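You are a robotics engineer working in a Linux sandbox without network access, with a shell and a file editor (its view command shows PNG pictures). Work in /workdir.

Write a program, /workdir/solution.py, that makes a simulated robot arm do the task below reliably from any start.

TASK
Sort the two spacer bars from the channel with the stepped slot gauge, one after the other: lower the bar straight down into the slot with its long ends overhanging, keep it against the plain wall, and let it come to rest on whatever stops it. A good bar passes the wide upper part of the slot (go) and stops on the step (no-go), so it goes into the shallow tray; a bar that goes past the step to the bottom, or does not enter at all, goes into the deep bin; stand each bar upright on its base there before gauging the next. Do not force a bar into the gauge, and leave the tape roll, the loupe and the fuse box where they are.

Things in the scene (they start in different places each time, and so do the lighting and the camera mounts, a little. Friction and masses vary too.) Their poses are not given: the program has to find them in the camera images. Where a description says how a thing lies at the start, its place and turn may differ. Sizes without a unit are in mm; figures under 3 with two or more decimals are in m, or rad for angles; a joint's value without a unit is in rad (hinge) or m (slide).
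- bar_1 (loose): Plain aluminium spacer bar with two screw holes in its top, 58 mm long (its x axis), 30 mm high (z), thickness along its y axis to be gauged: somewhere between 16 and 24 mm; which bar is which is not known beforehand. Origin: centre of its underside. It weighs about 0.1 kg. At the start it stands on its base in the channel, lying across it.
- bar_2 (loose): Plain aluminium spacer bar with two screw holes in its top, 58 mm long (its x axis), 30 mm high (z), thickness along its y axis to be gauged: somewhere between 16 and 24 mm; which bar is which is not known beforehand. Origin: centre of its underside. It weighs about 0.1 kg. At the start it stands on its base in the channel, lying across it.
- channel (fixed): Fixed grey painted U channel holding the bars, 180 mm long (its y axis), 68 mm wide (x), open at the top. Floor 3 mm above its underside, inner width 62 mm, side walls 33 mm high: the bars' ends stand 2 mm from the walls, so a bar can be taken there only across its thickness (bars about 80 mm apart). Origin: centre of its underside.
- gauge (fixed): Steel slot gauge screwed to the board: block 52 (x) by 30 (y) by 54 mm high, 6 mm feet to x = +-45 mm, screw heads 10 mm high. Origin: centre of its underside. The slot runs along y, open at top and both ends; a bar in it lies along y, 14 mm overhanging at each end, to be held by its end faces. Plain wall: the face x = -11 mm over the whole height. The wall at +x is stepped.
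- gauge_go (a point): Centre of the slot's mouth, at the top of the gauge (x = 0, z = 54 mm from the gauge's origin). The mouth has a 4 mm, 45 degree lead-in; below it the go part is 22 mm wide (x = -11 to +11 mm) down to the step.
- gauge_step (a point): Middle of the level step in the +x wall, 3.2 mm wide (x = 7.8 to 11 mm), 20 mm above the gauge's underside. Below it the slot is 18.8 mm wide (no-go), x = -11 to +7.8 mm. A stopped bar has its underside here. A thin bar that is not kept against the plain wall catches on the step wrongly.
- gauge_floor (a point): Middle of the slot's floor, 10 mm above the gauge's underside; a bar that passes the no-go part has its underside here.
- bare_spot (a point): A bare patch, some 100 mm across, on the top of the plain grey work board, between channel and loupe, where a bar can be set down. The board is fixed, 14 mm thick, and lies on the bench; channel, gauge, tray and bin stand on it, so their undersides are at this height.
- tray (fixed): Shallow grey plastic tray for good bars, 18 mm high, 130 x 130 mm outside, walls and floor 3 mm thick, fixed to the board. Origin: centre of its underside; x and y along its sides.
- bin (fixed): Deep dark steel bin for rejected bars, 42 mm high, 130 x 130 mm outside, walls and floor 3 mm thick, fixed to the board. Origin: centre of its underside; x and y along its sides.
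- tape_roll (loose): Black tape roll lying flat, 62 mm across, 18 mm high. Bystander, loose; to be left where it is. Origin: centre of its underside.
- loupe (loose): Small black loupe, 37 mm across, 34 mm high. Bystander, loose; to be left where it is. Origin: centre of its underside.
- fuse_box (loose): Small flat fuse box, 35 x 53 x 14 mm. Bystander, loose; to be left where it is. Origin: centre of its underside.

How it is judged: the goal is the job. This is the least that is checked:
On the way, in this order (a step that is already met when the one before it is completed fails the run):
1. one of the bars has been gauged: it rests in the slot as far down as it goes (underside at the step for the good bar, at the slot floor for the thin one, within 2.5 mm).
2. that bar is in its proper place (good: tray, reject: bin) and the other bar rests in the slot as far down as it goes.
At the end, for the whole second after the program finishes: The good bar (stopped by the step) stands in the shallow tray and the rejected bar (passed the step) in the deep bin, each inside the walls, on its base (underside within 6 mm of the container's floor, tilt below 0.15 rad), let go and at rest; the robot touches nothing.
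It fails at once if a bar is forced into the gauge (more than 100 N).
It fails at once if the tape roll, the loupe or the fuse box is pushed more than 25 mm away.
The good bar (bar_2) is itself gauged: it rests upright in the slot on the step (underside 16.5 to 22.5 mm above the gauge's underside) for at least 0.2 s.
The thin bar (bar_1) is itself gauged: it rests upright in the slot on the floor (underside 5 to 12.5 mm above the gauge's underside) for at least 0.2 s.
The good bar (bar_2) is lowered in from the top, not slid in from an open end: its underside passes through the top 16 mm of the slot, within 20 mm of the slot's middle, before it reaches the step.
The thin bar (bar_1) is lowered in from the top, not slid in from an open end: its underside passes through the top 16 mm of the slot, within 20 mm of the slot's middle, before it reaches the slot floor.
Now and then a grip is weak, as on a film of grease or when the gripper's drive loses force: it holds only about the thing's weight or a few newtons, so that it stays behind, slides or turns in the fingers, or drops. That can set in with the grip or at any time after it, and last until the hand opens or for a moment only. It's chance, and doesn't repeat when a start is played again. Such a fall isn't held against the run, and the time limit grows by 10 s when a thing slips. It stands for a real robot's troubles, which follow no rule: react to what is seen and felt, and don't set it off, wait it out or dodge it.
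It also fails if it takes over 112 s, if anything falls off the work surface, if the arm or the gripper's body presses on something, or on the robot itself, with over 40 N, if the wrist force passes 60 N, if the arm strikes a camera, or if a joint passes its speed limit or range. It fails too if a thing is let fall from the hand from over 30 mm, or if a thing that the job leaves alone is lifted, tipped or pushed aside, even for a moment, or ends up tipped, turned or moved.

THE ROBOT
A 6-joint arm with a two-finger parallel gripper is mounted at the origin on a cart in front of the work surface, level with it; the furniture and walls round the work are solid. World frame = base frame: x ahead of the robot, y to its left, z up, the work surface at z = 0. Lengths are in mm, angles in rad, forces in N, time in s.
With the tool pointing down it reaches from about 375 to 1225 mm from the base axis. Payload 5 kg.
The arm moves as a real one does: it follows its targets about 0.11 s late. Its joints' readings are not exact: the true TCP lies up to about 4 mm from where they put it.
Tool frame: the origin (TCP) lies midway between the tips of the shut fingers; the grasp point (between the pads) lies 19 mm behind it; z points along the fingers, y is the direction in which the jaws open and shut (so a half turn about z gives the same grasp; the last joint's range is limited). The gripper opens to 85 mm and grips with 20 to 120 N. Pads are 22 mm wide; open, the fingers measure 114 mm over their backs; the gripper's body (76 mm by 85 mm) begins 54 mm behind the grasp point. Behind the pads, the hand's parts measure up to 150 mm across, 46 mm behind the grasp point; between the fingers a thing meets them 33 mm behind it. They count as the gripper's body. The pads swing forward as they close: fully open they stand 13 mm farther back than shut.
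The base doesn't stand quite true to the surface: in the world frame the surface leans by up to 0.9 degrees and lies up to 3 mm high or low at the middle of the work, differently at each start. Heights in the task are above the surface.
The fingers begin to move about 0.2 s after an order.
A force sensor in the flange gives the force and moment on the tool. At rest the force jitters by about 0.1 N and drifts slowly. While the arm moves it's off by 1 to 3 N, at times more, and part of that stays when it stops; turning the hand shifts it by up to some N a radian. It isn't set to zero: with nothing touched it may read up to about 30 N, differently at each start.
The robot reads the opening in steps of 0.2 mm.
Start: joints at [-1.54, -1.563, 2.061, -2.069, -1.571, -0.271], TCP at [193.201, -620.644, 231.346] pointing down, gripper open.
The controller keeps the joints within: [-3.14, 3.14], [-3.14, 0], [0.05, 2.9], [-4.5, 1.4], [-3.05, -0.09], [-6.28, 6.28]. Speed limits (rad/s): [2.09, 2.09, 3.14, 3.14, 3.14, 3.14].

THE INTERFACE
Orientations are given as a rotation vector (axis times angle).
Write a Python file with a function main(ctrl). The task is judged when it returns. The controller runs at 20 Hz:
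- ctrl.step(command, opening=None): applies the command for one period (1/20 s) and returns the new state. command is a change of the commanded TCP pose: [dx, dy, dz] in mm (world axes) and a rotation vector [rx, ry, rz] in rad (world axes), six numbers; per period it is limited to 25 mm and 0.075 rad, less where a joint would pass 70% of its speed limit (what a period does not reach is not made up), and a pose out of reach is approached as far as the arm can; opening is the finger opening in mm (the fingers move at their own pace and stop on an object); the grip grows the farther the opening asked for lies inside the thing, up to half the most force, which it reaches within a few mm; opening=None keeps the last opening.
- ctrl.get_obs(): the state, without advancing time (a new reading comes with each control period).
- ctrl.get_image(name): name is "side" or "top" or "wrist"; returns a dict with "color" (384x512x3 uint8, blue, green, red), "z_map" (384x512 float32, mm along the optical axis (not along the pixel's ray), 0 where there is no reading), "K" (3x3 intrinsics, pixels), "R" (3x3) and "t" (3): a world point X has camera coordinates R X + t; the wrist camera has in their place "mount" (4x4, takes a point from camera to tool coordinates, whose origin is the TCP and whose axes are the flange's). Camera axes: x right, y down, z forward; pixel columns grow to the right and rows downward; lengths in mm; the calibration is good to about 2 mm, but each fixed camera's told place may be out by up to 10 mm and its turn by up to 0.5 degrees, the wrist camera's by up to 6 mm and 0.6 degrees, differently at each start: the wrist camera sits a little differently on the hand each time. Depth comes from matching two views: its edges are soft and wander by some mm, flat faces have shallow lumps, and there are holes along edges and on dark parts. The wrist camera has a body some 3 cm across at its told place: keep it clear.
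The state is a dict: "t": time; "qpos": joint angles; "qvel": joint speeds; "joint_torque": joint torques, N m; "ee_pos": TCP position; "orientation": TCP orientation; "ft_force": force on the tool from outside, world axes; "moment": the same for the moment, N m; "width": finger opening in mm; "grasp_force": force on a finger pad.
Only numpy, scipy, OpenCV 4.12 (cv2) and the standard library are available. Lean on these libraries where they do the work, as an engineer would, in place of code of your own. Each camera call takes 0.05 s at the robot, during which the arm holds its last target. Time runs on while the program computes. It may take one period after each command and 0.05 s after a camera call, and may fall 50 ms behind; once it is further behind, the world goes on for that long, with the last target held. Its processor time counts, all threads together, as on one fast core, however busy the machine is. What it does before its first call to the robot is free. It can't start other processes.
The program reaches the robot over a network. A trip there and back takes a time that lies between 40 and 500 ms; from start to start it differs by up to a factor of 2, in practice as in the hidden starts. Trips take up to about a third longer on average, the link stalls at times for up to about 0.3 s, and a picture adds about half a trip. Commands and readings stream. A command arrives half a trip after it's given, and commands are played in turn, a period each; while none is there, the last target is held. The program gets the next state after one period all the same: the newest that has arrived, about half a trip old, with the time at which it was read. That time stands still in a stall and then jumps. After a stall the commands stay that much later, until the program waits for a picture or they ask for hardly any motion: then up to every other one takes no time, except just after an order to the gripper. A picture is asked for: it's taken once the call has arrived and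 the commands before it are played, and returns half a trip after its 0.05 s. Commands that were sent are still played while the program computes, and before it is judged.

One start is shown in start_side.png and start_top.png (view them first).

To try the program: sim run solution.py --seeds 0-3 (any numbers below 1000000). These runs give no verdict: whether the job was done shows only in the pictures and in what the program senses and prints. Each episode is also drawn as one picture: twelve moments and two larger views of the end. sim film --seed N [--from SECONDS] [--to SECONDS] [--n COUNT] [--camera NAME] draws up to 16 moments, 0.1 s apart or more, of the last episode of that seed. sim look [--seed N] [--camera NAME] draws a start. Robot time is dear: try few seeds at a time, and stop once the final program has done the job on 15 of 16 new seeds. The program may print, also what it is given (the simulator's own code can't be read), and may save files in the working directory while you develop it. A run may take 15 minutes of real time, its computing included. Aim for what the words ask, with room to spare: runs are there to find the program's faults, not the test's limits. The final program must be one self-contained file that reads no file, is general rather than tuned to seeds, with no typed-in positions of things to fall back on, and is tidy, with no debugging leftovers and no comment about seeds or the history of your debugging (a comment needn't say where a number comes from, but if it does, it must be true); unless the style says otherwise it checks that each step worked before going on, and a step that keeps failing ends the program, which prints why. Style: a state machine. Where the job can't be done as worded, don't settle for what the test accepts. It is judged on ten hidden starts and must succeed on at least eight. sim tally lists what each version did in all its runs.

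View /workdir/start_side.png

View /workdir/start_top.png

```bash
cd /workdir; ls -la; sim --help; sim run --help; sim film --help; sim look --help; nproc; python3 -V
```

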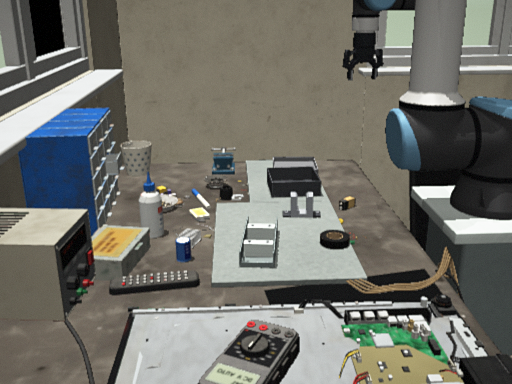

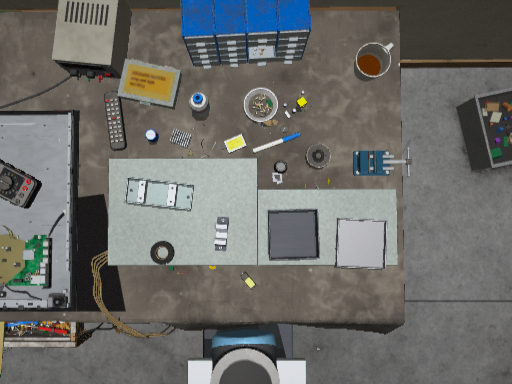

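```text
total 628
drwxr-xr-x  3 agent agent   4096 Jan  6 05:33 .
drwxr-xr-x 23 root  root    4096 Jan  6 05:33 ..
drwxr-xr-x  2 agent agent   4096 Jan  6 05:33 pics
-rw-r--r--  1 agent agent 325719 Jan  1  1970 start_side.png
-rw-r--r--  1 agent agent 302852 Jan  1  1970 start_top.png
usage: sim [-h] {run,look,film,tally} ...

positional arguments:
  {run,look,film,tally}

options:
  -h, --help            show this help message and exit
usage: sim run [-h] [--seeds SEEDS] [--film] program

positional arguments:
  program

options:
  -h, --help     show this help message and exit
  --seeds SEEDS
  --film
usage: sim film [-h] [--seed SEED] [--from START] [--to STOP] [--n N]
                [--camera CAMERA]

options:
  -h, --help       show this help message and exit
  --seed SEED
  --from START
  --to STOP
  --n N
  --camera CAMERA
usage: sim look [-h] [--seed SEED] [--camera CAMERA]

options:
  -h, --help       show this help message and exit
  --seed SEED
  --camera CAMERA
4
Python 3.13.15
```

```bash
cd /workdir; for s in 1 2 3 4 5 6; do sim look --seed $s --camera top; done; sim look --seed 1 --camera wrist; sim look --seed 1; ls pics; python3 -c "import cv2,scipy,numpy;print(cv2.__version__)"; python3 -c "import matplotlib"; sim tally
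```

```text
picture: /workdir/pics/look_1.png
picture: /workdir/pics/look_2.png
picture: /workdir/pics/look_3.png
picture: /workdir/pics/look_4.png
picture: /workdir/pics/look_5.png
picture: /workdir/pics/look_6.png
picture: /workdir/pics/look_7.png
picture: /workdir/pics/look_8.png
look_1.png
look_2.png
look_3.png
look_4.png
look_5.png
look_6.png
look_7.png
look_8.png
4.12.0
no runs yet
Traceback (most recent call last):
  File "<string>", line 1, in <module>
    import matplotlib
ModuleNotFoundError: No module named 'matplotlib'
```

```bash
cd /workdir; python3 -c "
import cv2,numpy as np
im=[cv2.imread(f'pics/look_{i}.png') for i in range(1,9)]
print([i.shape for i in im])
im=[cv2.resize(i,(512,384)) for i in im]+[np.zeros((384,512,3),np.uint8)]
cv2.imwrite('m.png',np.vstack([np.hstack(im[i:i+3]) for i in (0,3,6)]))"
```

View /workdir/m.png

```text
[(384, 512, 3), (384, 512, 3), (384, 512, 3), (384, 512, 3), (384, 512, 3), (384, 512, 3), (384, 512, 3), (384, 512, 3)]
```

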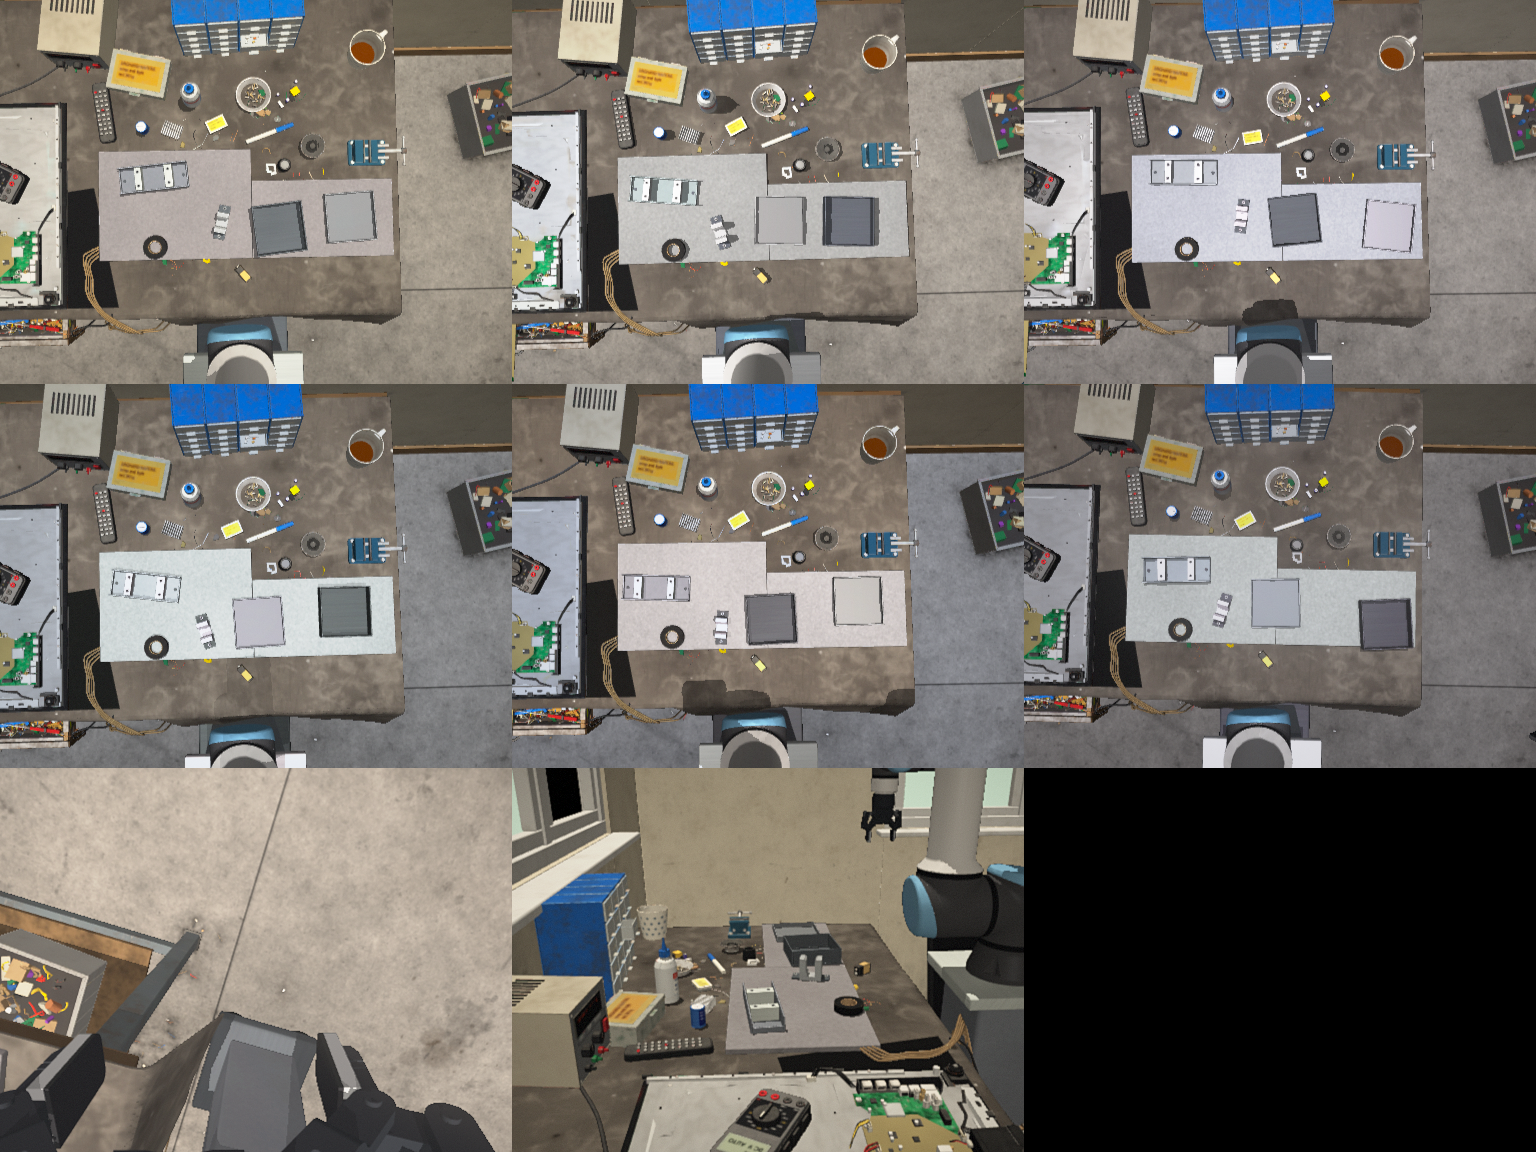

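```bash
cd /workdir; mkdir -p data; cat > grab.py <<'E'
import pickle,time,numpy as np
def main(ctrl):
    o=ctrl.get_obs(); print(o)
    d={'obs':o}
    for n in ('top','side','wrist'):
        d[n]=ctrl.get_image(n); print(n,ctrl.get_obs()['t'],{k:v for k,v in d[n].items() if k not in('color','z_map')})
    pickle.dump(d,open(f'data/s_{time.time_ns()}.pkl','wb'))
E
time sim run grab.py --seeds 1-1; ls data pics
```

```text
seed 1: ran (2.04 s)
  peaks (forces smoothed over 0.04 s; joint_speed as a share of its limit): {'wrist_N': 0.03, 'joint_speed': 0.0}
  printed:
    {'t': 0.0, 'qpos': array([-1.53999957, -1.56329868,  2.0612003 , -2.0688019 , -1.57079863,
           -0.27099884]), 'qvel': array([-0.00096416,  0.00054857, -0.00347154,  0.0002982 ,  0.00289665,
            0.00338164]), 'joint_torque': array([ 5.76215307e-01, -4.21767758e+01, -4.13527445e+01, -4.12740191e+00,
            5.17489878e-02,  2.11859264e-02]), 'ee_pos': array([ 193.20175807, -620.64438168,  231.34536654]), 'orientation': array([ 2.53007108e+00, -1.86220888e+00,  9.79451332e-05]), 'ft_force': array([  1.76279407, -11.94628676,  -5.32712473]), 'moment': array([ 0.03275055, -0.0039499 ,  0.02854035]), 'grasp_force': 0.0, 'width': 85.47}
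    top 0.1833 {'K': array([[514.70994104,   0.        , 243.4591709 ],
           [  0.        , 514.70994104, 188.24452647],
           [  0.        ,   0.        ,   1.        ]]), 'R': array([[-0.01911621, -0.99980777,  0.00435761],
           [-0.99959806,  0.01902057, -0.02102246],
           [ 0.02093553, -0.00475773, -0.99976951]]), 't': array([  13.33507536,  582.67545538, 1365.66913374])}
    side 0.4417 {'K': array([[540.79485199,   0.        , 258.31249203],
           [  0.        , 540.79485199, 183.07047678],
           [  0.        ,   0.        ,   1.        ]]), 'R': array([[-0.99916738,  0.04032516,  0.00619899],
           [ 0.00789574,  0.34019031, -0.94032346],
           [-0.04002753, -0.93949158, -0.34022545]]), 't': array([ 593.98595797,   58.56573257, 1379.38026089])}
    wrist 0.6667 {'K': array([[362.42298136,   0.        , 254.76849913],
           [  0.        , 362.42298136, 193.15072413],
           [  0.        ,   0.        ,   1.        ]]), 'mount': array([[-4.73144080e-05, -9.54749957e-01, -2.97409680e-01,
             7.49816015e+01],
           [ 9.99999900e-01, -1.77623867e-04,  4.11123053e-04,
             1.53410593e+01],
           [-4.45346774e-04, -2.97409631e-01,  9.54749869e-01,
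            -1.41835626e+02],
           [ 0.00000000e+00,  0.00000000e+00,  0.00000000e+00,
             1.00000000e+00]])}
1 run
data:
s_1799213706982516152.pkl

pics:
look_1.png
look_2.png
look_3.png
look_4.png
look_5.png
look_6.png
look_7.png
look_8.png

real	0m5.519s
user	0m0.022s
sys	0m0.009s
```

```bash
cd /workdir; cat > v.py <<'E'
import pickle,glob,cv2,numpy as np
def cloud(im,R=None,t=None):
    K=im['K'];z=im['z_map'];v,u=np.mgrid[:384,:512]
    P=np.dstack([(u-K[0,2])/K[0,0]*z,(v-K[1,2])/K[1,1]*z,z])
    if R is None:R,t=im['R'],im['t']
    W=(P-t)@R; W[z==0]=np.nan; return W
def col(h,a,b):
    c=cv2.applyColorMap(np.clip(np.nan_to_num((h-a)/(b-a)*255),0,255).astype(np.uint8),cv2.COLORMAP_TURBO);c[np.isnan(h)]=255;return c
E
python3 -c "
from v import *
d=pickle.load(open(sorted(glob.glob('data/s_*'))[0],'rb'))
W=cloud(d['top']);s=np.s_[130:280,80:420]
cv2.imwrite('m.png',cv2.resize(np.vstack([d['top']['color'][s],col(W[...,2],-10,70)[s]]),None,fx=4,fy=4,interpolation=0))
for p in [(178,152),(222,221),(228,278),(217,349),(200,180),(152,100),(260,100),(254,392)]:print(p,W[p])
for n in('top','side'):print(-d[n]['R'].T@d[n]['t'])
"
```

View /workdir/m.png

```text
(178, 152) [614.16763209 243.03404294  19.34983726]
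(222, 221) [495.21410838  62.70261841  30.75645699]
(228, 278) [475.77461397 -87.04221201  15.07540224]
(217, 349) [ 500.91415    -277.15223885    7.60189403]
(200, 180) [554.73451934 170.58812412  15.82785802]
(152, 100) [687.4802585  384.87505749  -1.71213457]
(260, 100) [399.66716707 386.42173372   6.57830901]
(254, 392) [ 400.43166669 -389.33876881    7.27227395]
[ 554.10516087    8.74718142 1377.54551682]
[ 648.24215681 1252.04007559  520.68889241]
```

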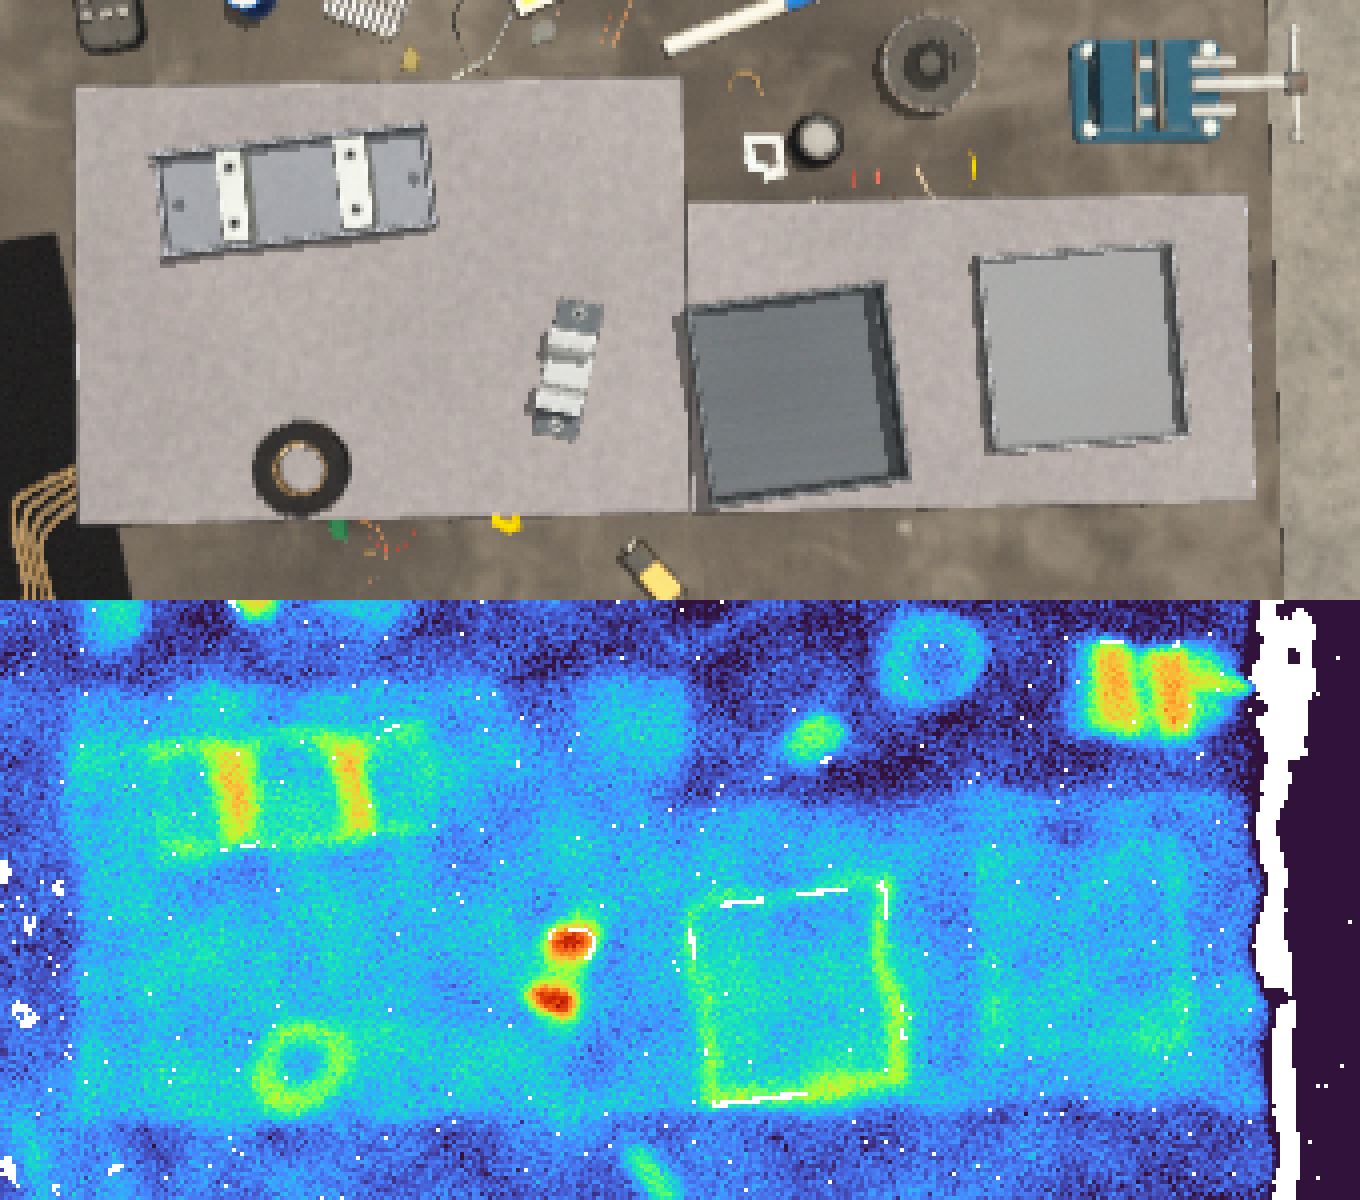

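```bash
cd /workdir; cat > grab2.py <<'E'
import pickle,time,numpy as np
from scipy.spatial.transform import Rotation as Ro
def down(y): return Ro.from_euler('z',y)*Ro.from_euler('x',np.pi)
def main(ctrl):
    o=ctrl.get_obs(); S={'p':o['ee_pos'].copy(),'R':Ro.from_rotvec(o['orientation'])}; log=[];ims=[]
    def step(c,op=None):
        o=ctrl.step(c,op);log.append((o,S['p'].copy()));return o
    def move(p,y,op=None):
        p=np.array(p,float);d=p-S['p'];r=(down(y)*S['R'].inv()).as_rotvec()
        n=int(max(np.linalg.norm(d)/13,np.linalg.norm(r)/.04,8))+1
        s=np.diff((1-np.cos(np.linspace(0,np.pi,n+1)))/2)
        for k in s:
            S['p']=S['p']+d*k;step(np.r_[d*k,r*k],op)
        S['R']=down(y)
        for i in range(14):o=step(np.zeros(6))
        print(round(o['t'],2),o['ee_pos']-p,o['ft_force'],o['qpos'].round(2),o['width'])
    def snap():
        im=ctrl.get_image('wrist');im['obs']=ctrl.get_obs();ims.append(im)
    move([480,-180,230],0);snap()
    move([495,62,150],0);snap()
    move([495,62,100],0);snap()
    move([495,62,100],1.4);snap()
    move([495,62,100],-1.7);snap()
    move([560,170,160],0);snap()
    move([614,243,100],0);snap()
    move([614,243,100],0,0);snap()
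    pickle.dump((ims,log),open('data/w1.pkl','wb'))
E
sim run grab2.py --seeds 1-1; python3 -c "
from v import *
from scipy.spatial.transform import Rotation as Ro
ims,log=pickle.load(open('data/w1.pkl','rb'))
o=[]
for im in ims:
    T=np.eye(4);T[:3,:3]=Ro.from_rotvec(im['obs']['orientation']).as_matrix();T[:3,3]=im['obs']['ee_pos'];C=np.linalg.inv(T@im['mount'])
    W=cloud(im,C[:3,:3],C[:3,3]);o.append(np.hstack([im['color'],col(W[...,2],0,80)]))
cv2.imwrite('m.png',np.hstack([np.vstack(o[:4]),np.vstack(o[4:])]))
for o,p in log[:70:2]:print(round(o['t'],2),o['ee_pos'].round(1),p.round(1),o['ft_force'].round(1))
"
```

View /workdir/m.png

```text
seed 1: ran (21.22 s)
  peaks (forces smoothed over 0.04 s; joint_speed as a share of its limit): {'wrist_N': 2.69, 'joint_speed': 0.4}
  printed:
    2.68 [1.66699987e-04 1.23042748e-04 2.28104162e-05] [ 3.13189126 -7.27716485 -5.47384391] [-0.71 -1.82  2.28 -2.04 -1.57 -0.71] 85.47
    4.65 [-0.00089552 -0.00023642 -0.0017474 ] [ 2.73308252 -7.81944659 -5.42904034] [-0.23 -1.75  2.4  -2.22 -1.57 -0.23] 85.47
    6.05 [ 0.0001812   0.00029413 -0.00146092] [ 2.70190083 -7.2768528  -4.85324856] [-0.23 -1.67  2.45 -2.35 -1.57 -0.23] 85.47
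    8.82 [-0.00158276  0.00290068 -0.00235393] [-1.37234228 -5.14596667 -4.79818985] [-0.23 -1.67  2.45 -2.35 -1.57 -1.63] 85.47
    13.68 [-0.00175584  0.00087112 -0.00188946] [  0.51962207 -12.26378972  -4.85289576] [-0.23 -1.67  2.45 -2.35 -1.57  1.47] 85.47
    16.78 [-0.00014826  0.00308291  0.00088888] [ 2.75442788 -7.93622101 -5.46925847] [-0.01 -1.6   2.24 -2.22 -1.57 -0.01] 85.47
    18.18 [-8.25895246e-04 -8.00919275e-05 -3.84422758e-03] [ 2.89504447 -7.36992494 -4.66741402] [ 0.11 -1.4   2.16 -2.33 -1.57  0.11] 85.47
    19.59 [0.00368101 0.00019172 0.00313267] [ 3.04833511 -7.73203686 -4.79815539] [ 0.11 -1.4   2.16 -2.33 -1.57  0.11] 0.0
seed 1 drawn, picture: /workdir/pics/film_2_1.png
1 run
0.0 [ 193.2 -620.6  231.3] [ 193.6 -620.   231.3] [  1.8 -11.9  -5.3]
0.08 [ 193.2 -620.6  231.3] [ 197.  -614.8  231.3] [  1.7 -11.8  -5.4]
0.18 [ 193.5 -620.1  231.4] [ 203.6 -604.7  231.3] [  1.7 -11.9  -5.4]
0.28 [ 195.9 -616.5  231.3] [ 213.3 -589.7  231.3] [  1.7 -12.3  -5.2]
0.38 [ 201.2 -608.4  231.3] [ 226.  -570.3  231.2] [  0.8 -13.3  -5.7]
0.48 [ 209.2 -596.1  231.3] [ 241.2 -546.9  231.1] [  2.  -11.6  -5. ]
0.58 [ 220.5 -578.9  231.2] [ 258.7 -520.1  231. ] [  2.  -10.5  -4.9]
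0.68 [ 233.4 -559.3  231.2] [ 277.9 -490.4  230.9] [  1.  -12.   -6.2]
0.78 [ 251.2 -532.1  231.2] [ 298.6 -458.7  230.9] [  2.1 -11.5  -6.4]
0.88 [ 269.7 -503.8  231.1] [ 320.2 -425.6  230.7] [  1.8 -11.4  -5.4]
0.99 [ 291.5 -470.4  231. ] [ 342.1 -391.9  230.6] [  3.  -11.2  -5.1]
1.08 [ 309.9 -442.3  230.9] [ 363.9 -358.4  230.5] [  1.3 -10.8  -4.5]
1.18 [ 331.  -409.9  230.8] [ 385.1 -325.8  230.4] [  1.3 -10.5  -6.1]
1.28 [ 352.8 -376.5  230.7] [ 405.1 -295.1  230.4] [ 3.6 -8.9 -4.6]
1.38 [ 374.3 -343.5  230.6] [ 423.5 -266.8  230.3] [ 4.8 -8.2 -4.4]
1.47 [ 391.5 -317.   230.5] [ 439.9 -241.6  230.2] [ 4.3 -7.9 -6.6]
1.58 [ 414.  -282.3  230.4] [ 453.9 -220.1  230.1] [ 3.1 -7.  -6.7]
1.68 [ 431.4 -255.4  230.3] [ 465.1 -202.9  230.1] [ 2.9 -7.8 -5.5]
1.79 [ 447.7 -230.2  230.2] [ 473.3 -190.3  230. ] [ 1.9 -6.3 -4.9]
1.88 [ 459.1 -212.4  230.1] [ 478.3 -182.6  230. ] [ 3.1 -6.5 -3.9]
1.98 [ 468.8 -197.3  230.1] [ 480. -180.  230.] [ 3.2 -7.3 -4.8]
2.09 [ 475.9 -186.3  230.1] [ 480. -180.  230.] [ 3.9 -6.8 -5.8]
2.18 [ 478.9 -181.6  230. ] [ 480. -180.  230.] [ 3.4 -6.7 -6. ]
2.29 [ 479.9 -180.2  230. ] [ 480. -180.  230.] [ 3.5 -7.1 -5.2]
2.39 [ 480. -180.  230.] [ 480. -180.  230.] [ 3.  -7.4 -5.4]
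2.48 [ 480. -180.  230.] [ 480. -180.  230.] [ 2.9 -7.1 -5.6]
2.58 [ 480. -180.  230.] [ 480. -180.  230.] [ 2.9 -7.2 -5.4]
2.68 [ 480. -180.  230.] [ 480. -180.  230.] [ 3.1 -7.3 -5.5]
3.05 [ 480. -180.  230.] [ 480.4 -174.1  228. ] [ 2.9 -7.2 -5.5]
3.15 [ 480.  -179.8  229.9] [ 481.4 -156.9  222.4] [ 3.1 -7.5 -5.2]
3.23 [ 480.3 -176.6  228.9] [ 483.1 -130.1  213.5] [ 3.5 -9.  -5.6]
3.35 [ 481.4 -161.1  223.8] [485.2 -96.4 202.4] [ 2.2 -9.9 -5.3]
3.43 [ 482.8 -141.8  217.4] [487.5 -59.  190. ] [ 3.9 -9.4 -4. ]
3.54 [ 485.  -108.5  206.4] [489.8 -21.6 177.6] [ 1.4 -8.8 -6.3]
3.64 [487.3 -72.6 194.5] [491.9  12.1 166.5] [ 4.2 -8.3 -7.1]
```

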